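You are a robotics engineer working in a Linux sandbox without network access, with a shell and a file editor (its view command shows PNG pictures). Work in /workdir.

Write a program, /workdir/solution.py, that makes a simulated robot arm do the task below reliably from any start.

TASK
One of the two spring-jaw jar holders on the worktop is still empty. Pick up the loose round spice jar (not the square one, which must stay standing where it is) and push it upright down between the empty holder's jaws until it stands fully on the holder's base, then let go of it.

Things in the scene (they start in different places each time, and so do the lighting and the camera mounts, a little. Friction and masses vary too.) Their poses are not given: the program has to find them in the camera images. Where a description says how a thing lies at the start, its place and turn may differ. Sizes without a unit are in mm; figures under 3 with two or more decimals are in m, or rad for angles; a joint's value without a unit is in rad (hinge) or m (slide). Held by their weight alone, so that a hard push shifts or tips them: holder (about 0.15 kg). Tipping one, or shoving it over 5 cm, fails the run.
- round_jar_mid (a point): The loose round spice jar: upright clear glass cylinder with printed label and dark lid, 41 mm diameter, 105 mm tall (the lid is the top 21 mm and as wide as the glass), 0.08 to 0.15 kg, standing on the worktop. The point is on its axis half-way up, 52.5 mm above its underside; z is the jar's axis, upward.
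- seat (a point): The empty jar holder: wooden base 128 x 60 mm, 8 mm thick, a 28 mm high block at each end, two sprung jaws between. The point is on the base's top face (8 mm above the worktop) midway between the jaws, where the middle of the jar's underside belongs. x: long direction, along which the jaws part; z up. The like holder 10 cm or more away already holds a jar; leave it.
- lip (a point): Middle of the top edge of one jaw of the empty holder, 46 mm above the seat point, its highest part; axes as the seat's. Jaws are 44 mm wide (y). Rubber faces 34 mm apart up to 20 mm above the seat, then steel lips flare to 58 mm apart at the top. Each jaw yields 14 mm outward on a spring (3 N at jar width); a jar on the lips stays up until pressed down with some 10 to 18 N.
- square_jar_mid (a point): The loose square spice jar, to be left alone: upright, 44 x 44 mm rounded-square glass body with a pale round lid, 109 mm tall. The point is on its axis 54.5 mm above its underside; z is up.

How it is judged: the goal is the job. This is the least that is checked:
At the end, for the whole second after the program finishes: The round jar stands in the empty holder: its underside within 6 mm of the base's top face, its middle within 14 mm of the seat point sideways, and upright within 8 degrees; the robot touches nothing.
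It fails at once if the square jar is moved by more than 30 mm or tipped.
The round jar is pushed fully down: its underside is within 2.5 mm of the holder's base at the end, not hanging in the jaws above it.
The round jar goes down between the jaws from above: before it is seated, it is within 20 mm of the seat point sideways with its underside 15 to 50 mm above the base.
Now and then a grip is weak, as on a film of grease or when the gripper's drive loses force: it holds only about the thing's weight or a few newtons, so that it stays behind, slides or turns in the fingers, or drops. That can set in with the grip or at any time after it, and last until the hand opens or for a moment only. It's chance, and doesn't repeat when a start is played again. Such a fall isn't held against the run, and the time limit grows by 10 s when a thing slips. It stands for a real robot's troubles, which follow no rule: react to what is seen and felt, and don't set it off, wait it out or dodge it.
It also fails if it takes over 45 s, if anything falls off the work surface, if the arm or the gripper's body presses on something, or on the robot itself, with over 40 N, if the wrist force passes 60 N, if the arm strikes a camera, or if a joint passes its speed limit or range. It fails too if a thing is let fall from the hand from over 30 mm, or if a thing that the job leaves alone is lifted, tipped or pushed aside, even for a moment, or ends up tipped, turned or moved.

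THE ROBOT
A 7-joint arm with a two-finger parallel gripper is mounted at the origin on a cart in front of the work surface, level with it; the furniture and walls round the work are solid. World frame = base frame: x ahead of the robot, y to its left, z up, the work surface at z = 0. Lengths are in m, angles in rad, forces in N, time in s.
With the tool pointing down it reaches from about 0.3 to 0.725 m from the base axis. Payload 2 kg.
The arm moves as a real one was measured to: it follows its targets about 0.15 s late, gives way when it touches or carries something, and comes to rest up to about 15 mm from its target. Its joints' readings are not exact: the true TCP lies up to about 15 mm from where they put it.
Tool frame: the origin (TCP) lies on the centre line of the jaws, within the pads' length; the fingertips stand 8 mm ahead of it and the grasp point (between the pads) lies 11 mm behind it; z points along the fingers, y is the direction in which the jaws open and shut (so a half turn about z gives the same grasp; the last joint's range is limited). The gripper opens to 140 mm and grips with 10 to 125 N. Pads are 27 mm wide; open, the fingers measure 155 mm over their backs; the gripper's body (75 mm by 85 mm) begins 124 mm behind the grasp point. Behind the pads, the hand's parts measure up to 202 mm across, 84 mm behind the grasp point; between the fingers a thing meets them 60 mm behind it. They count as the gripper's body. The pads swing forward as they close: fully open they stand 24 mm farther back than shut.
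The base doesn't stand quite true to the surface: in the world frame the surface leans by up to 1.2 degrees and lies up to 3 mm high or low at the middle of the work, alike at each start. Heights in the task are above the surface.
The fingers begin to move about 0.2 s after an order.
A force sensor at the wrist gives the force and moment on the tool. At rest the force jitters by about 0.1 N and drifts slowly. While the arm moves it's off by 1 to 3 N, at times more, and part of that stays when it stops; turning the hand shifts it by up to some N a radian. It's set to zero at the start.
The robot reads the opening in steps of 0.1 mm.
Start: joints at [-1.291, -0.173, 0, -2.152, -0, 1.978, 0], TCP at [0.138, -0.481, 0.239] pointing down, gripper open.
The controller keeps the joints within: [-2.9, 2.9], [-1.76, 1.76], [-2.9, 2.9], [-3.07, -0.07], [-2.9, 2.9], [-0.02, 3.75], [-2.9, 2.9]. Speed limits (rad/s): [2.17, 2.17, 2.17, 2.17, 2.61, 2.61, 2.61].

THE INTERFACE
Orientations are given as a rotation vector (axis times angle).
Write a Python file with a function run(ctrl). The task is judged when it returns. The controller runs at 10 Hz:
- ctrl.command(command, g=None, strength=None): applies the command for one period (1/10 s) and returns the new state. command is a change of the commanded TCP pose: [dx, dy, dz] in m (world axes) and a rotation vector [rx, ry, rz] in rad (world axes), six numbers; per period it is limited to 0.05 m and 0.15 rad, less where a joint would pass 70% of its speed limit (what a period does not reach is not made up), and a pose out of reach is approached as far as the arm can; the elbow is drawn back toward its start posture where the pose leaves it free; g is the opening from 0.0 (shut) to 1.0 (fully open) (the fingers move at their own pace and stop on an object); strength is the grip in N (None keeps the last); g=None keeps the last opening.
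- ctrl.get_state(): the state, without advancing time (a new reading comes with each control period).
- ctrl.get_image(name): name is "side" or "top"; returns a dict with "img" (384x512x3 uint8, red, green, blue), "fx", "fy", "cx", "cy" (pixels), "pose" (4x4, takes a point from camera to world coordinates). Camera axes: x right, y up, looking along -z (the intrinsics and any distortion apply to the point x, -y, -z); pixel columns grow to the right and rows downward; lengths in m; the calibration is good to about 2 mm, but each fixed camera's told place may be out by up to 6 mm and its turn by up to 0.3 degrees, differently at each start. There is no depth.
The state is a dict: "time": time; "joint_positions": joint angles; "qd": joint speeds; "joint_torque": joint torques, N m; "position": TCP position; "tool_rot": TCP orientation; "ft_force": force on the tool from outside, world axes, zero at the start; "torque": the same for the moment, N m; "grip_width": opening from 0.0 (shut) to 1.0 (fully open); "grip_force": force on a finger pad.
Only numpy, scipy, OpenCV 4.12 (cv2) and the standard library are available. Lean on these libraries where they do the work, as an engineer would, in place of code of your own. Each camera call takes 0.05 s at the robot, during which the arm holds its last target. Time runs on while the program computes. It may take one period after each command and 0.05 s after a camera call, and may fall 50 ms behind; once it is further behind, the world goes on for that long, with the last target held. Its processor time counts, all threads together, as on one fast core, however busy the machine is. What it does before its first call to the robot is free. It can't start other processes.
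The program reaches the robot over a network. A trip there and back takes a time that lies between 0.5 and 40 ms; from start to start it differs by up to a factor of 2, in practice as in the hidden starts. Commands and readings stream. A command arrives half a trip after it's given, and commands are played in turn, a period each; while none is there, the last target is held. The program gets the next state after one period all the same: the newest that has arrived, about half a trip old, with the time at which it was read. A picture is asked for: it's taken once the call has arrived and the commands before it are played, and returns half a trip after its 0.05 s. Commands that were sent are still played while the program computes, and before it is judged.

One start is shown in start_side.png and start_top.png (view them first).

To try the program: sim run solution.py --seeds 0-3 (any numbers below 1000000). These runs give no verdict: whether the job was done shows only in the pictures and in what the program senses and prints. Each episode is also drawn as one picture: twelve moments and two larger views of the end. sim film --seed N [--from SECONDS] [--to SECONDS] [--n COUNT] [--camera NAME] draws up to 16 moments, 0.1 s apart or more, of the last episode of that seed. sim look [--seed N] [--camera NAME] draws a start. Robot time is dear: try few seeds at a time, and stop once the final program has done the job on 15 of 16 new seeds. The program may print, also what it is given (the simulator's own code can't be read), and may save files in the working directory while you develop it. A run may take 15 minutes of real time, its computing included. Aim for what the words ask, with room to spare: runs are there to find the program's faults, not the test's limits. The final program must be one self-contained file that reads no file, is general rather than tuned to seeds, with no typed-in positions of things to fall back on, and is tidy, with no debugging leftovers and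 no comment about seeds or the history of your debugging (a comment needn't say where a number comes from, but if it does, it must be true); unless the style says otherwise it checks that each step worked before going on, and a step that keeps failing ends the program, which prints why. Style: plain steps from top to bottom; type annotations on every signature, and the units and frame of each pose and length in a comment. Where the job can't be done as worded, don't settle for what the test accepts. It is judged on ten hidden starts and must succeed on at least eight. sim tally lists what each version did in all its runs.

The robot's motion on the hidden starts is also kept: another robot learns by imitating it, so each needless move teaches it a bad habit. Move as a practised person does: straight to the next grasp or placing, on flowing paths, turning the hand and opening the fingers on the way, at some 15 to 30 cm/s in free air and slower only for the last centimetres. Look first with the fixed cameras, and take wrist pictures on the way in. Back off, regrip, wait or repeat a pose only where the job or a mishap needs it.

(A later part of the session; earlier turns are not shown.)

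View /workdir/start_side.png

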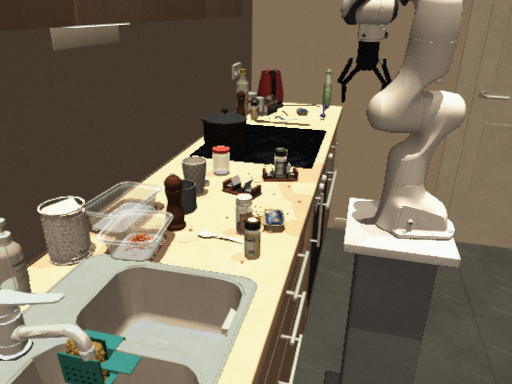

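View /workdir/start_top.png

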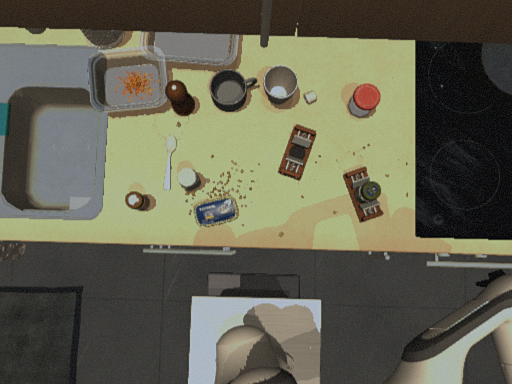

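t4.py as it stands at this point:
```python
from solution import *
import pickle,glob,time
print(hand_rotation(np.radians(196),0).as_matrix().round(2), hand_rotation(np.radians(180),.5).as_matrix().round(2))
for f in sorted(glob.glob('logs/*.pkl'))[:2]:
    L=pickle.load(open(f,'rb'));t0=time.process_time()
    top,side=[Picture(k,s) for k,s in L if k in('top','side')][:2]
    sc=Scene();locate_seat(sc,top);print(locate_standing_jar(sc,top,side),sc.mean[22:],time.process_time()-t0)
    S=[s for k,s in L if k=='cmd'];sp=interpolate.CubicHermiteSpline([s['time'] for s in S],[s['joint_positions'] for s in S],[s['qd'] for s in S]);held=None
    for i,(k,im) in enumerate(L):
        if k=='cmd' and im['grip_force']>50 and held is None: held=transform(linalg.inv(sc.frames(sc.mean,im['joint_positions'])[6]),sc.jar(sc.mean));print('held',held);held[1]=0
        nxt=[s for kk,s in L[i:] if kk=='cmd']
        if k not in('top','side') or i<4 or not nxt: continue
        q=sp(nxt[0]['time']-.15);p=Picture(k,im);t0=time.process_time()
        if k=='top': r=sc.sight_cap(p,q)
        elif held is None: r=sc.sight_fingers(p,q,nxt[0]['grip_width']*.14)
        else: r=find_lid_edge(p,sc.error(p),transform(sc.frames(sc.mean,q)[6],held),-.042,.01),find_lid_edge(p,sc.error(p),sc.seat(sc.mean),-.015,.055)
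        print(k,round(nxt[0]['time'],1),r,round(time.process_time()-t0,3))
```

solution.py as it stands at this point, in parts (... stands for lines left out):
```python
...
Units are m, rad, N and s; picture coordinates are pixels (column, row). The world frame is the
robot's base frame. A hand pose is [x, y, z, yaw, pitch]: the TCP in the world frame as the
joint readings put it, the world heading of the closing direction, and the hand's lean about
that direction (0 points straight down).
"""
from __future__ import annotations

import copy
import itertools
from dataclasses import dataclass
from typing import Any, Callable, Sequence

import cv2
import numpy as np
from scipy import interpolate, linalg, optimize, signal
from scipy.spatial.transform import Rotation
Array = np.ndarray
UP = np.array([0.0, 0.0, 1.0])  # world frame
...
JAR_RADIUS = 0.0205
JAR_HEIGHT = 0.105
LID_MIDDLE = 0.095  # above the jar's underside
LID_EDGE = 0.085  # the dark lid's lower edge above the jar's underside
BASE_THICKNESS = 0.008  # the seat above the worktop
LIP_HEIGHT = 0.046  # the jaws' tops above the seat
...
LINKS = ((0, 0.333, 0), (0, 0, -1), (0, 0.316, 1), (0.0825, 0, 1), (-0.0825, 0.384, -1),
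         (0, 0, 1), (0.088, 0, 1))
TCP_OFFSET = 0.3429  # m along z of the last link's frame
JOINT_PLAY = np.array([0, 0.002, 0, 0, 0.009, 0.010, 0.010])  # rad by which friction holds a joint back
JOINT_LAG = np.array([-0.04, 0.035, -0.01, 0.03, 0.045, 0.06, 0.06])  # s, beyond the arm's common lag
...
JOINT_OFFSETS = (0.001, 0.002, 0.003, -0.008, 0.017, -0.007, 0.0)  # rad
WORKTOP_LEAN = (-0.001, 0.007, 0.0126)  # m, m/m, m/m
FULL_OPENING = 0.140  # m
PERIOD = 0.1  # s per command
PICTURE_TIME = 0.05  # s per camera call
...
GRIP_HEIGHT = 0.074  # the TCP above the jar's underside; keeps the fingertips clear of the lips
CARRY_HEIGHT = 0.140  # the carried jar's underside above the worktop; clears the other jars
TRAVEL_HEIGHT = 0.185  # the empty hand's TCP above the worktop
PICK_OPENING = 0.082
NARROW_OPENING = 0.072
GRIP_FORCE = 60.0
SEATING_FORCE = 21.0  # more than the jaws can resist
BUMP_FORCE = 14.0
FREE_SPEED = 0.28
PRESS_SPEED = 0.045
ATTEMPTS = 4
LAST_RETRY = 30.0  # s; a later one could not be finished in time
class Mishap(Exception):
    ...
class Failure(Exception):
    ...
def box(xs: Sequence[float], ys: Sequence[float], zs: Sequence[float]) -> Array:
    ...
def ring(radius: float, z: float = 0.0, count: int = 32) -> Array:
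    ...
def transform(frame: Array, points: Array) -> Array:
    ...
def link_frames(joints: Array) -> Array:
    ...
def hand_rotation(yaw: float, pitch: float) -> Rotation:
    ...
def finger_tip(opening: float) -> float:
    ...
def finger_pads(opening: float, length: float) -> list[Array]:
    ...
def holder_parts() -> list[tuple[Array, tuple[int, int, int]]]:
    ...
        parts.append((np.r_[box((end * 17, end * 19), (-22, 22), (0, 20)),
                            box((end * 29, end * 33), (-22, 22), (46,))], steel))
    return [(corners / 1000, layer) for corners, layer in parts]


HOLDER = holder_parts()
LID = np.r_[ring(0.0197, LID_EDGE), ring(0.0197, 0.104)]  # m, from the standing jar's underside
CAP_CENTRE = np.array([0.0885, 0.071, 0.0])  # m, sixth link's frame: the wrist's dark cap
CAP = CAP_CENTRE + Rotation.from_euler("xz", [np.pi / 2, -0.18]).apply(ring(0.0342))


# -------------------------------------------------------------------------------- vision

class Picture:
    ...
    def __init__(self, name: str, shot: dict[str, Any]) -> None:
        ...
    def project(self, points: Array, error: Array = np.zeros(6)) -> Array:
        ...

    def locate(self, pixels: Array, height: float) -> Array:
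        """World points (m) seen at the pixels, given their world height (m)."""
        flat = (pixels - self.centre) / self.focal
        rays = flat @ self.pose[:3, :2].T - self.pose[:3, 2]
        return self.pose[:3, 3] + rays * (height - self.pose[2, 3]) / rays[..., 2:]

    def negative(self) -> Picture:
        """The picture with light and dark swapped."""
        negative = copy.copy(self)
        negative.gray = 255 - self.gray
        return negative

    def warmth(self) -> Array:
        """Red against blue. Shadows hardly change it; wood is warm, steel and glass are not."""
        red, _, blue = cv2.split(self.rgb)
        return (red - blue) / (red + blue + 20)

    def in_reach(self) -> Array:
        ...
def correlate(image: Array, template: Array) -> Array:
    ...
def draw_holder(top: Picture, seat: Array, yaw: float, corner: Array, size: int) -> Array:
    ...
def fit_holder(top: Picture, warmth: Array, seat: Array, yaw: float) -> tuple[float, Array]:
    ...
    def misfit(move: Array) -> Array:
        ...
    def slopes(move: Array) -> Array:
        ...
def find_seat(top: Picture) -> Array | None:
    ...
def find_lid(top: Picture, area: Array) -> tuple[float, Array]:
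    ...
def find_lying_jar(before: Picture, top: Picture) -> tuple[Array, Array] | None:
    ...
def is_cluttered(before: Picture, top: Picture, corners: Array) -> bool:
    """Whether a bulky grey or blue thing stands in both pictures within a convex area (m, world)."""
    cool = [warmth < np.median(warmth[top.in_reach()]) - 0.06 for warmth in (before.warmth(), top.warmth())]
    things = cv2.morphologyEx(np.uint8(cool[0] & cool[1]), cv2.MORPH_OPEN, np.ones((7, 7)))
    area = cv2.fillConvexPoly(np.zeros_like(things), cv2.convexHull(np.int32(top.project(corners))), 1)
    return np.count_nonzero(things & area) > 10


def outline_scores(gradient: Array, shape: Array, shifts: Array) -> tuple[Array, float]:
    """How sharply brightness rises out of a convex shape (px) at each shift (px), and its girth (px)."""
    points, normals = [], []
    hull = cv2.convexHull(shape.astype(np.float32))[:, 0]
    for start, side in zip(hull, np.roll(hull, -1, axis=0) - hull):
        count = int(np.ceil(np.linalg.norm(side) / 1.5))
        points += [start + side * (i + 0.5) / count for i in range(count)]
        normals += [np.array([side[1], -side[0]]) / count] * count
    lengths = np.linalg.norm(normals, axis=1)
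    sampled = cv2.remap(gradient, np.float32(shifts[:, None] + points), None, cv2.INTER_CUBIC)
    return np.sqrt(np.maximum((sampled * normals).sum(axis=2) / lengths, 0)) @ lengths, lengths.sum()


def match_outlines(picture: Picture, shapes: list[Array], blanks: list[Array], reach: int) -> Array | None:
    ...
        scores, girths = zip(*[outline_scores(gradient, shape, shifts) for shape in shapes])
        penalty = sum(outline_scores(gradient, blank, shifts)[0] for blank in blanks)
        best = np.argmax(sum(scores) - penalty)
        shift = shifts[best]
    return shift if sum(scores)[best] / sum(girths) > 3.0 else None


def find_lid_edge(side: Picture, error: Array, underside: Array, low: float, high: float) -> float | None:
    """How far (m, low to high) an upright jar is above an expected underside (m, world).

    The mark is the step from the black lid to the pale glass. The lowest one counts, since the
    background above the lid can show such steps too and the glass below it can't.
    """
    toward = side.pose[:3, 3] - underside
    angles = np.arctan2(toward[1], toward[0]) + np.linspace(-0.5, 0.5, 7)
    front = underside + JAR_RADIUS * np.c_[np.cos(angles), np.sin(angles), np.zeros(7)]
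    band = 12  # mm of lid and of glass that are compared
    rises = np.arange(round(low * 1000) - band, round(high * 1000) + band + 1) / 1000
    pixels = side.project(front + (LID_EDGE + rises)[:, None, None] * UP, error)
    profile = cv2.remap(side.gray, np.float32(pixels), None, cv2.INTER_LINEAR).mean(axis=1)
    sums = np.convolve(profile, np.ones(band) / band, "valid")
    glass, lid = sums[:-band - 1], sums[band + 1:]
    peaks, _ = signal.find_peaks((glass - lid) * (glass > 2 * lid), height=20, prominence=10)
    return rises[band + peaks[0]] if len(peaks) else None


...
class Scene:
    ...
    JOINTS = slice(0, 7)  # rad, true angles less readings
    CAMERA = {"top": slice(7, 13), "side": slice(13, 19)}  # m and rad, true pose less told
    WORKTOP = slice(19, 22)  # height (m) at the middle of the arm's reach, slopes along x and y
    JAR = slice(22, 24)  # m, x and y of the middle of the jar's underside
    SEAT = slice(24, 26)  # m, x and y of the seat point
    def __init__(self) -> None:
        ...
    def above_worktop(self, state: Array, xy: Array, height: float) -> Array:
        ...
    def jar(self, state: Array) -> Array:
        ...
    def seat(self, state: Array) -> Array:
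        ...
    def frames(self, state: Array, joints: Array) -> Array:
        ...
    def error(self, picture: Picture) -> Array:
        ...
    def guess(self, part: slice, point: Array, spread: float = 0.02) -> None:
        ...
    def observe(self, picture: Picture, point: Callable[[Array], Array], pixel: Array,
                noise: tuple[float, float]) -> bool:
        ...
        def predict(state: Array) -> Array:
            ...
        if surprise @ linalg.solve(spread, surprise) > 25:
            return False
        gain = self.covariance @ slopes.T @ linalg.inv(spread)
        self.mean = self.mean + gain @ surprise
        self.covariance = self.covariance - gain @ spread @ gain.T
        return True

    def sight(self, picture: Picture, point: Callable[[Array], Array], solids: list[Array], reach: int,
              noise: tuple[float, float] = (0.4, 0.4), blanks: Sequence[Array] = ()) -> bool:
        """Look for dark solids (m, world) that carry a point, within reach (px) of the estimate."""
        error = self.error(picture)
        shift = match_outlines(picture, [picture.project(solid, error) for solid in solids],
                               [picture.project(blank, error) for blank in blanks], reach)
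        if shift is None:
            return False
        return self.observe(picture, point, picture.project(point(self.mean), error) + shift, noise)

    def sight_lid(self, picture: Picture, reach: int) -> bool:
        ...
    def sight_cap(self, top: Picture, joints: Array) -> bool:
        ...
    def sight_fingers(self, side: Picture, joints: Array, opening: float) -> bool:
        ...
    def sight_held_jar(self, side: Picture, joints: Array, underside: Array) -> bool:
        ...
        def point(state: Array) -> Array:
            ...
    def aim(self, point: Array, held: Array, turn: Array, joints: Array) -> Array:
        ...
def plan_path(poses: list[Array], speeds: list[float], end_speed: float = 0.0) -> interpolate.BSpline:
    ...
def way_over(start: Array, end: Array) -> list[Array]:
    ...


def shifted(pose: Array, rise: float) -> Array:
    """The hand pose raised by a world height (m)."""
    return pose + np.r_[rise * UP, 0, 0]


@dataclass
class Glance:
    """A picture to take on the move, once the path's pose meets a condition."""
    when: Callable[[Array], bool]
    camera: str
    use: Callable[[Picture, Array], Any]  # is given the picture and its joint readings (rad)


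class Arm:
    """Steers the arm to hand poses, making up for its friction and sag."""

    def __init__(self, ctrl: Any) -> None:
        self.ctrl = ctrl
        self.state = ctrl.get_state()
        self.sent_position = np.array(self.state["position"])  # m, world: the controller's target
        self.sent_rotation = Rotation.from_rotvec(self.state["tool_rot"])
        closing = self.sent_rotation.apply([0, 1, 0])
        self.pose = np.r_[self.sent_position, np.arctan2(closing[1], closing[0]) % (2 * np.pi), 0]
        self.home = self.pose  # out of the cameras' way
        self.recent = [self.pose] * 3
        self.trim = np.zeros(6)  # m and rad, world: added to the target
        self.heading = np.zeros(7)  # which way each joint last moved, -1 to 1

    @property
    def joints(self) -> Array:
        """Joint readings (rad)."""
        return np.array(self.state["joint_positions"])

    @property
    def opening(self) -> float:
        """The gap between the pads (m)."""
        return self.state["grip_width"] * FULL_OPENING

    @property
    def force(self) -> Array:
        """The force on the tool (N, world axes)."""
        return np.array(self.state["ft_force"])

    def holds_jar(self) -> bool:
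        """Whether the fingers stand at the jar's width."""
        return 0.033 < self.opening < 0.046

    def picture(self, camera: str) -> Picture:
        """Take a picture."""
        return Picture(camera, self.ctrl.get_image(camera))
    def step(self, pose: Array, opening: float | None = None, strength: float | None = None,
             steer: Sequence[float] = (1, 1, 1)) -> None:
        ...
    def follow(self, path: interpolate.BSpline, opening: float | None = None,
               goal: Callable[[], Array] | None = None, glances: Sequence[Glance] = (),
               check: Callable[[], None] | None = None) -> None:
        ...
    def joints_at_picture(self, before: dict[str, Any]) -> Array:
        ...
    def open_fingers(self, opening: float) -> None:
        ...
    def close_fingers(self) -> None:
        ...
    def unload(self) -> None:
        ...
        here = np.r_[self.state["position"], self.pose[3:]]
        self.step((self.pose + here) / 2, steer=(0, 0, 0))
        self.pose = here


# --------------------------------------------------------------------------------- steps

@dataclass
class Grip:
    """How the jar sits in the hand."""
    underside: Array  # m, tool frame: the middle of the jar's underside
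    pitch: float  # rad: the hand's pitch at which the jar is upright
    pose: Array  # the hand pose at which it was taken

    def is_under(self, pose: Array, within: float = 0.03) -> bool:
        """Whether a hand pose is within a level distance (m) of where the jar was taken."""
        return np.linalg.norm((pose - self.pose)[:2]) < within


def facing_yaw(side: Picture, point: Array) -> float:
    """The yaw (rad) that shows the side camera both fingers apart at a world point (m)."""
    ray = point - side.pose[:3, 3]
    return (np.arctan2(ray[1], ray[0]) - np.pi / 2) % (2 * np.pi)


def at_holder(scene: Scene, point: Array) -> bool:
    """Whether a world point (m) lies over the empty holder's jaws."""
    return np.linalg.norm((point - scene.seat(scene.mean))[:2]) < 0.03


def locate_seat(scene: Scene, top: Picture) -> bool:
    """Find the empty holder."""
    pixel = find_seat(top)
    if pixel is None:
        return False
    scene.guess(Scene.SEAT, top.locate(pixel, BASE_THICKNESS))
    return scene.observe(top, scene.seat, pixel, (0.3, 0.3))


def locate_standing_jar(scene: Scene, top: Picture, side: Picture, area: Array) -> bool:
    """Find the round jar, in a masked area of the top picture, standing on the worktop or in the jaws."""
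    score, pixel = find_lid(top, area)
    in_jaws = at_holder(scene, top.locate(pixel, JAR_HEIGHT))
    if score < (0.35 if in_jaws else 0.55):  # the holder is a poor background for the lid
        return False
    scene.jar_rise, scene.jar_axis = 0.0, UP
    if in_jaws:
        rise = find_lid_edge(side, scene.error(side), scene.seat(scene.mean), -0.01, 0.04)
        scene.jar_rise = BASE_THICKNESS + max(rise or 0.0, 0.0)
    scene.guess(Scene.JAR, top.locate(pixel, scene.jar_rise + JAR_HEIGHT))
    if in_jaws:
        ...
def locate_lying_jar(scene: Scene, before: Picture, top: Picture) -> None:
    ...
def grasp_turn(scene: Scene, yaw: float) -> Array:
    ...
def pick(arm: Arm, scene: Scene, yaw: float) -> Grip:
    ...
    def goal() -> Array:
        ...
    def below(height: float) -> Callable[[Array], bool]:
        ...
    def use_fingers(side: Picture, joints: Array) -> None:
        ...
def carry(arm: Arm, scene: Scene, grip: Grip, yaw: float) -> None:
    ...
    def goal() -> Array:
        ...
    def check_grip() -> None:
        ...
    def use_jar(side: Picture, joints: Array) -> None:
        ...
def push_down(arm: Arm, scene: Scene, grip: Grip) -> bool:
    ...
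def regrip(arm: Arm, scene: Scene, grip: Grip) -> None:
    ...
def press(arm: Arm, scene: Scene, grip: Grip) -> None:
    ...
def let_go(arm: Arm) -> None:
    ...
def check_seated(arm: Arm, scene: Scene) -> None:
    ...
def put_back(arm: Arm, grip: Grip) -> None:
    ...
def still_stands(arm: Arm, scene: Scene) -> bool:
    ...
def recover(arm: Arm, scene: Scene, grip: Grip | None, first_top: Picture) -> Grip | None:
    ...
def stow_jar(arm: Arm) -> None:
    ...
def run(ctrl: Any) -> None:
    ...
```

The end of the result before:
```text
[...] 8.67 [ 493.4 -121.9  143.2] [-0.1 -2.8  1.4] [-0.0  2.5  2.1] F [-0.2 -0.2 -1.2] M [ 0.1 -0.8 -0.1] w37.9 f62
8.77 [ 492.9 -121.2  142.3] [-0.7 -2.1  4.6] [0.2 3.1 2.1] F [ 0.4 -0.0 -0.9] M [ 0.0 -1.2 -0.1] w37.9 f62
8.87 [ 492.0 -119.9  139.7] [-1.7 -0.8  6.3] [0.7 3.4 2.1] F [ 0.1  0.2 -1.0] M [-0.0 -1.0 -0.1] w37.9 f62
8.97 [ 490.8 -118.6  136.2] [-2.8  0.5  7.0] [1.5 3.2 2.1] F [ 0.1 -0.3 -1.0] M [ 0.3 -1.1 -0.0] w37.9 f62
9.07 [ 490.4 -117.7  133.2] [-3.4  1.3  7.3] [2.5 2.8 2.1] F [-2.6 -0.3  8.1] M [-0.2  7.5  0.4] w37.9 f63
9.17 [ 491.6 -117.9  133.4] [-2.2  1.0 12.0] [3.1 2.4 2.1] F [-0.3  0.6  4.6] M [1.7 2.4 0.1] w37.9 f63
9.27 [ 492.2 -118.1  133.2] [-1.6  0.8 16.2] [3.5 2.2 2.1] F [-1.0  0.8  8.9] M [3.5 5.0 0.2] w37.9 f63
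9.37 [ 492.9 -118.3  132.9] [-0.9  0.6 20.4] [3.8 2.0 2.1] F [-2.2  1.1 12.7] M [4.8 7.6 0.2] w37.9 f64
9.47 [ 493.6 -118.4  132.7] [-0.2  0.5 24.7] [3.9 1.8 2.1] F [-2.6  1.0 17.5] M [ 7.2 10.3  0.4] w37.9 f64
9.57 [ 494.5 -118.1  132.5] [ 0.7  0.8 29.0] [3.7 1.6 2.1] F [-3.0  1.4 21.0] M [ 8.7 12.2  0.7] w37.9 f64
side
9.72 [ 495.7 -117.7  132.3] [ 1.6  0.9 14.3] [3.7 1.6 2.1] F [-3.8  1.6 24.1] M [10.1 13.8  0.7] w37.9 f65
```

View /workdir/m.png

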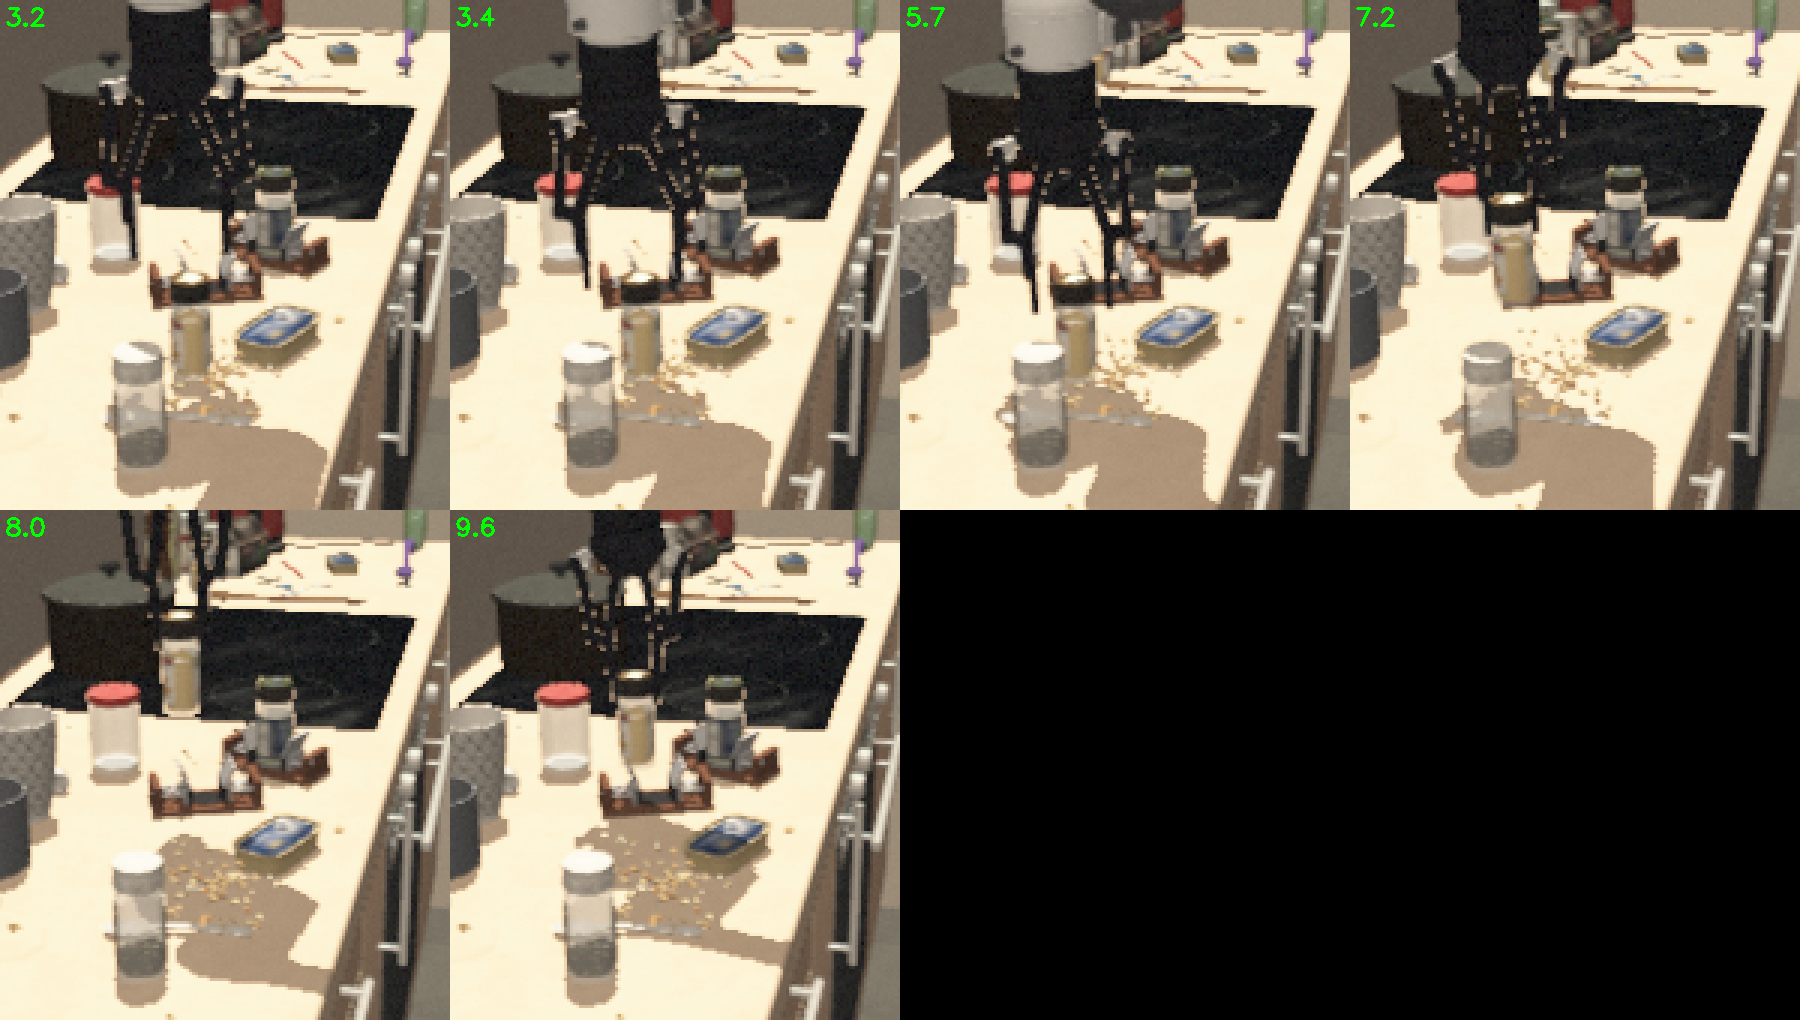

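```bash
cd /workdir; python3 - <<'E'
s=open('solution.py').read()
def rep(a,b):
    global s
    assert s.count(a)==1,(s.count(a),a); s=s.replace(a,b)
def between(a,b,new):
    global s
    i=s.index(a);j=s.index(b,i) if b else len(s); s=s[:i]+new+s[j:]
between("    def negative","    def warmth","")
rep("import copy\n","")
between("def outline_scores","def find_lid_edge",'''@dataclass
class Pattern:
    """Convex solids (m, world) that look darker or paler than their surroundings, or must be absent."""
    dark: Sequence[Array] = ()
    pale: Sequence[Array] = ()
    absent: Sequence[Array] = ()


def outline_scores(gradient: Array, shape: Array, shifts: Array) -> Array:
    """How sharply brightness rises out of a convex shape (px) at each shift (px), summed round it."""
    points, normals = [], []
    hull = cv2.convexHull(shape.astype(np.float32))[:, 0]
    for start, side in zip(hull, np.roll(hull, -1, axis=0) - hull):
        count = int(np.ceil(np.linalg.norm(side) / 1.5))
        points += [start + side * (i + 0.5) / count for i in range(count)]
        normals += [np.array([side[1], -side[0]]) / count] * count
    lengths = np.linalg.norm(normals, axis=1)
    sampled = cv2.remap(gradient, np.float32(shifts[:, None] + points), None, cv2.INTER_CUBIC)
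    return np.sqrt(np.maximum((sampled * normals).sum(axis=2) / lengths, 0)) @ lengths


def match_pattern(picture: Picture, error: Array, pattern: Pattern, reach: int) -> Array | None:
    """The shift (px, up to reach) from where a pattern should show to where it does."""
    gradient = cv2.merge([cv2.Sobel(picture.gray, cv2.CV_32F, *order, scale=1 / 8)
                          for order in ((1, 0), (0, 1))])
    dark, pale, absent = [[picture.project(solid, error) for solid in solids]
                          for solids in (pattern.dark, pattern.pale, pattern.absent)]
    shift = np.zeros(2)
    for steps in (np.arange(-reach, reach + 1.0), np.linspace(-1, 1, 21)):
        shifts = shift + np.array(list(itertools.product(steps, steps)))
        scores = (sum(outline_scores(gradient, shape, shifts) for shape in dark)
                  + sum(outline_scores(-gradient, shape, shifts) for shape in pale))
        best = np.argmax(scores - sum(outline_scores(gradient, shape, shifts) for shape in absent))
        shift = shifts[best]
    girth = sum(cv2.arcLength(cv2.convexHull(np.float32(shape)), True) for shape in dark + pale)  # px
    return shift if scores[best] / girth > 3.0 else None


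''')
between("    def sight(self","    def aim(",'''    def sight(self, picture: Picture, point: Callable[[Array], Array], pattern: Pattern, reach: int,
              noise: tuple[float, float] = (0.4, 0.4)) -> bool:
        """Look for a pattern that carries a world point, within reach (px) of the estimate."""
        shift = match_pattern(picture, self.error(picture), pattern, reach)
        if shift is None:
            return False
        pixel = picture.project(point(self.mean), self.error(picture)) + shift
        return self.observe(picture, point, pixel, noise)

    def sight_lid(self, picture: Picture, reach: int) -> bool:
        """Sight the standing jar's lid within reach (px); from the side, with its logo and the glass."""
        jar = self.jar(self.mean)
        pattern = Pattern([LID + jar], [LOGO + jar, NECK + jar] if picture.name == "side" else [])
        return self.sight(picture, lambda state: self.jar(state) + LID_MIDDLE * UP, pattern, reach)

    def sight_cap(self, top: Picture, joints: Array) -> bool:
        """Sight the wrist's cap at joint readings (rad)."""
        pattern = Pattern([transform(self.frames(self.mean, joints)[5], CAP)])
        return self.sight(top, lambda state: transform(self.frames(state, joints)[5], CAP_CENTRE), pattern, 14)

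    def sight_fingers(self, side: Picture, joints: Array, opening: float) -> bool:
        """Sight the fingertips, with nothing beyond them, at joint readings (rad) and an opening (m)."""
        pads, tip = finger_pads(opening, 0.025), finger_tip(opening) * UP  # m, tool frame
        tool = self.frames(self.mean, joints)[6]
        pattern = Pattern(dark=[transform(tool, pad) for pad in pads],
                          absent=[transform(tool, pad + 0.036 * UP) for pad in pads])
        return self.sight(side, lambda state: transform(self.frames(state, joints)[6], tip),
                          pattern, 6, (0.4, 0.9))

    def sight_held_jar(self, side: Picture, joints: Array, underside: Array) -> bool:
        """Sight the pale glass between the pads; the jar's underside is in the tool frame (m)."""
        def point(state: Array) -> Array:
            return transform(self.frames(state, joints)[6], underside) + LID_EDGE * UP

        pattern = Pattern(pale=[NECK + point(self.mean) - LID_EDGE * UP])
        return self.sight(side, point, pattern, 5, (0.3, 3.0))

''')
between("LID = np","CAP_CENTRE =",'''# The standing jar's dark lid, its pale logo and the glass below it (m, from the jar's underside).
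LID = np.r_[ring(0.0197, LID_EDGE), ring(0.0197, 0.104)]
LOGO = ring(0.012, JAR_HEIGHT)
NECK = np.r_[ring(0.0197, 0.061), ring(0.0197, 0.070)]
''')
open('solution.py','w').write(s)
E
cat > t8.py <<'E'
from solution import *
import solution,pickle,glob
np.set_printoptions(precision=2,suppress=True)
P={}
for f in sorted(glob.glob('logs/*.pkl'))+glob.glob('data/g*.pkl'):
    L=pickle.load(open(f,'rb'))
    top,side=[Picture(k,s) for k,s in (L if isinstance(L,list) else L.items()) if k in('top','side')][:2];P[side.pose.round(4).tobytes()]=(f,top,side)
o=[]
for f,top,side in P.values():
    sc=Scene();sc.guess(Scene.JAR,top.locate(find_lid(top,top.in_reach())[1],.105));sc.sight_lid(top,6);jar=sc.jar(sc.mean);er=sc.error(side)
    g=cv2.merge([cv2.Sobel(side.gray,cv2.CV_32F,*d,scale=1/8) for d in((1,0),(0,1))]);st=np.arange(-10,10.1,.5);sh=np.array(list(itertools.product(st,st)))
    a,b,c=[outline_scores(k*g,side.project(x+jar,er),sh) for k,x in((1,LID),(-1,LOGO),(-1,NECK))];t=''
    for s in (a,a+b,a+c,a+b+c):
        i=s.argmax();t+=f' | {sh[i]} {s[np.linalg.norm(sh-sh[i],axis=1)>3].max()/s[i]:.2f}'
    print(f,t,int(s[i]))
    cc=np.int32(side.project(jar+.09*UP))-20;im=cv2.resize(side.rgb[cc[1]:cc[1]+40,cc[0]:cc[0]+40].astype(np.uint8),None,fx=7,fy=7,interpolation=cv2.INTER_CUBIC)
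    for x in (LID,LOGO,NECK): cv2.polylines(im,[cv2.convexHull(np.int32((side.project(x+jar,er)+sh[i]-cc+.5)*7))],True,(0,255,0))
    o.append(im)
while len(o)%7: o.append(o[0]*0)
cv2.imwrite('m.png',np.vstack([np.hstack(o[i:i+7]) for i in range(0,len(o),7)])[...,::-1])
E
python3 t8.py; python3 -c "
from solution import *
import pickle
np.set_printoptions(precision=3,suppress=True)
L=pickle.load(open('logs/22829103.pkl','rb'));S=[s for k,s in L if k=='cmd']
for s in S[-4:]:
  F=link_frames(s['joint_positions']+JOINT_OFFSETS);c=transform(F[5],CAP);print(s['time'],s['position'],c[c[:,0].argmax()],c[c[:,2].argmax()],F[6][:3,2])
top,side=[Picture(k,s) for k,s in L if k in('top','side')][:2]
cv2.imwrite('m2.png',cv2.resize(np.hstack([(255*(p.rgb[:200]/255)**.5) for p in (top,side)]).astype(np.uint8)[...,::-1],None,fx=1.9,fy=1.9))
pickle.dump((top,side),open('ts.pkl','wb'))
"
```

View /workdir/m.png

View /workdir/m2.png

```text
data/g1.pkl  | [1.  3.5] 0.76 | [1.  3.5] 0.62 | [1.5 3. ] 0.81 | [1.5 3.5] 0.76 473
data/g0.pkl  | [-0.5 -1. ] 0.65 | [-0.5 -1. ] 0.49 | [-0.5 -1. ] 0.66 | [-0.5 -0.5] 0.66 546
logs/21761877.pkl  | [-1.   1.5] 0.74 | [-1.   1.5] 0.67 | [-1.  1.] 0.71 | [-1.   1.5] 0.67 420
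logs/21764533.pkl  | [-3.5  0. ] 0.55 | [-3.5  0. ] 0.49 | [-3.5  0. ] 0.55 | [-3.5  0. ] 0.50 593
logs/21765979.pkl  | [-1.  1.] 0.74 | [-1.5  1. ] 0.55 | [-1.5  1. ] 0.77 | [-1.5  1. ] 0.65 418
logs/22840248.pkl  | [-6.  -1.5] 0.76 | [-6. -1.] 0.65 | [-6.  -1.5] 0.81 | [-6. -1.] 0.74 404
logs/21791171.pkl  | [-2.5 -0.5] 0.70 | [-2.  0.] 0.53 | [-2.  0.] 0.70 | [-2.  0.] 0.61 548
logs/22829103.pkl  | [0. 0.] 0.73 | [0.  0.5] 0.54 | [0. 0.] 0.58 | [-0.5  0.5] 0.60 486
logs/21924708.pkl  | [4.5 0. ] 0.86 | [4.5 0. ] 0.54 | [4.5 0.5] 0.71 | [4.5 0. ] 0.61 507
logs/21939963.pkl  | [-4.5  0. ] 0.97 | [-5.  0.] 0.62 | [-4.5  0. ] 0.97 | [-5.  0.] 0.74 469
logs/21945404.pkl  | [0.5 0. ] 0.79 | [0.5 0. ] 0.51 | [0.5 0. ] 0.80 | [0.5 0. ] 0.55 516
logs/21949380.pkl  | [1.5 2. ] 0.63 | [1.5 2.5] 0.48 | [1.5 2. ] 0.62 | [1.5 2. ] 0.57 505
logs/22116299.pkl  | [-0.5  1.5] 0.87 | [-0.5  1.5] 0.58 | [4. 7.] 0.90 | [-0.5  1.5] 0.78 452
logs/22108203.pkl  | [0. 2.] 0.67 | [0. 2.] 0.48 | [0. 2.] 0.67 | [0.  2.5] 0.59 535
logs/22453416.pkl  | [-3.5  0.5] 0.71 | [-3.5  0.5] 0.51 | [-3.   0.5] 0.69 | [-3.   0.5] 0.58 554
logs/22506170.pkl  | [-0.5 -3. ] 0.63 | [-0.5 -3. ] 0.48 | [-0.5 -3. ] 0.54 | [-0.5 -3. ] 0.54 506
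logs/22584685.pkl  | [-2.5  1.5] 0.72 | [-2.5  2. ] 0.70 | [-2.5  1.5] 0.96 | [-2.5  1.5] 0.89 441
logs/22866102.pkl  | [-3.  3.] 0.89 | [4.  1.5] 0.82 | [-3.   2.5] 0.98 | [4.  1.5] 0.85 451
logs/22922930.pkl  | [1.  0.5] 0.91 | [1. 1.] 0.62 | [1.  0.5] 0.73 | [1. 1.] 0.73 431
data/g3.pkl  | [-1.  3.] 0.79 | [-1.  3.] 0.63 | [-1.   3.5] 0.71 | [-1.  3.] 0.61 488
data/g2.pkl  | [-1.  0.] 0.88 | [-1.  0.] 0.54 | [-0.5  0.5] 0.81 | [-1.   0.5] 0.63 473
11.0083 [ 0.362 -0.132  0.207] [ 0.523 -0.2    0.572] [ 0.47  -0.191  0.605] [-0.322  0.203 -0.925]
11.1083 [ 0.374 -0.111  0.205] [ 0.545 -0.181  0.565] [ 0.492 -0.169  0.601] [-0.35   0.198 -0.916]
11.2083 [ 0.385 -0.09   0.204] [ 0.567 -0.154  0.559] [ 0.514 -0.146  0.596] [-0.379  0.19  -0.906]
11.3083 [ 0.395 -0.068  0.203] [ 0.588 -0.127  0.553] [ 0.535 -0.122  0.591] [-0.407  0.18  -0.895]
```

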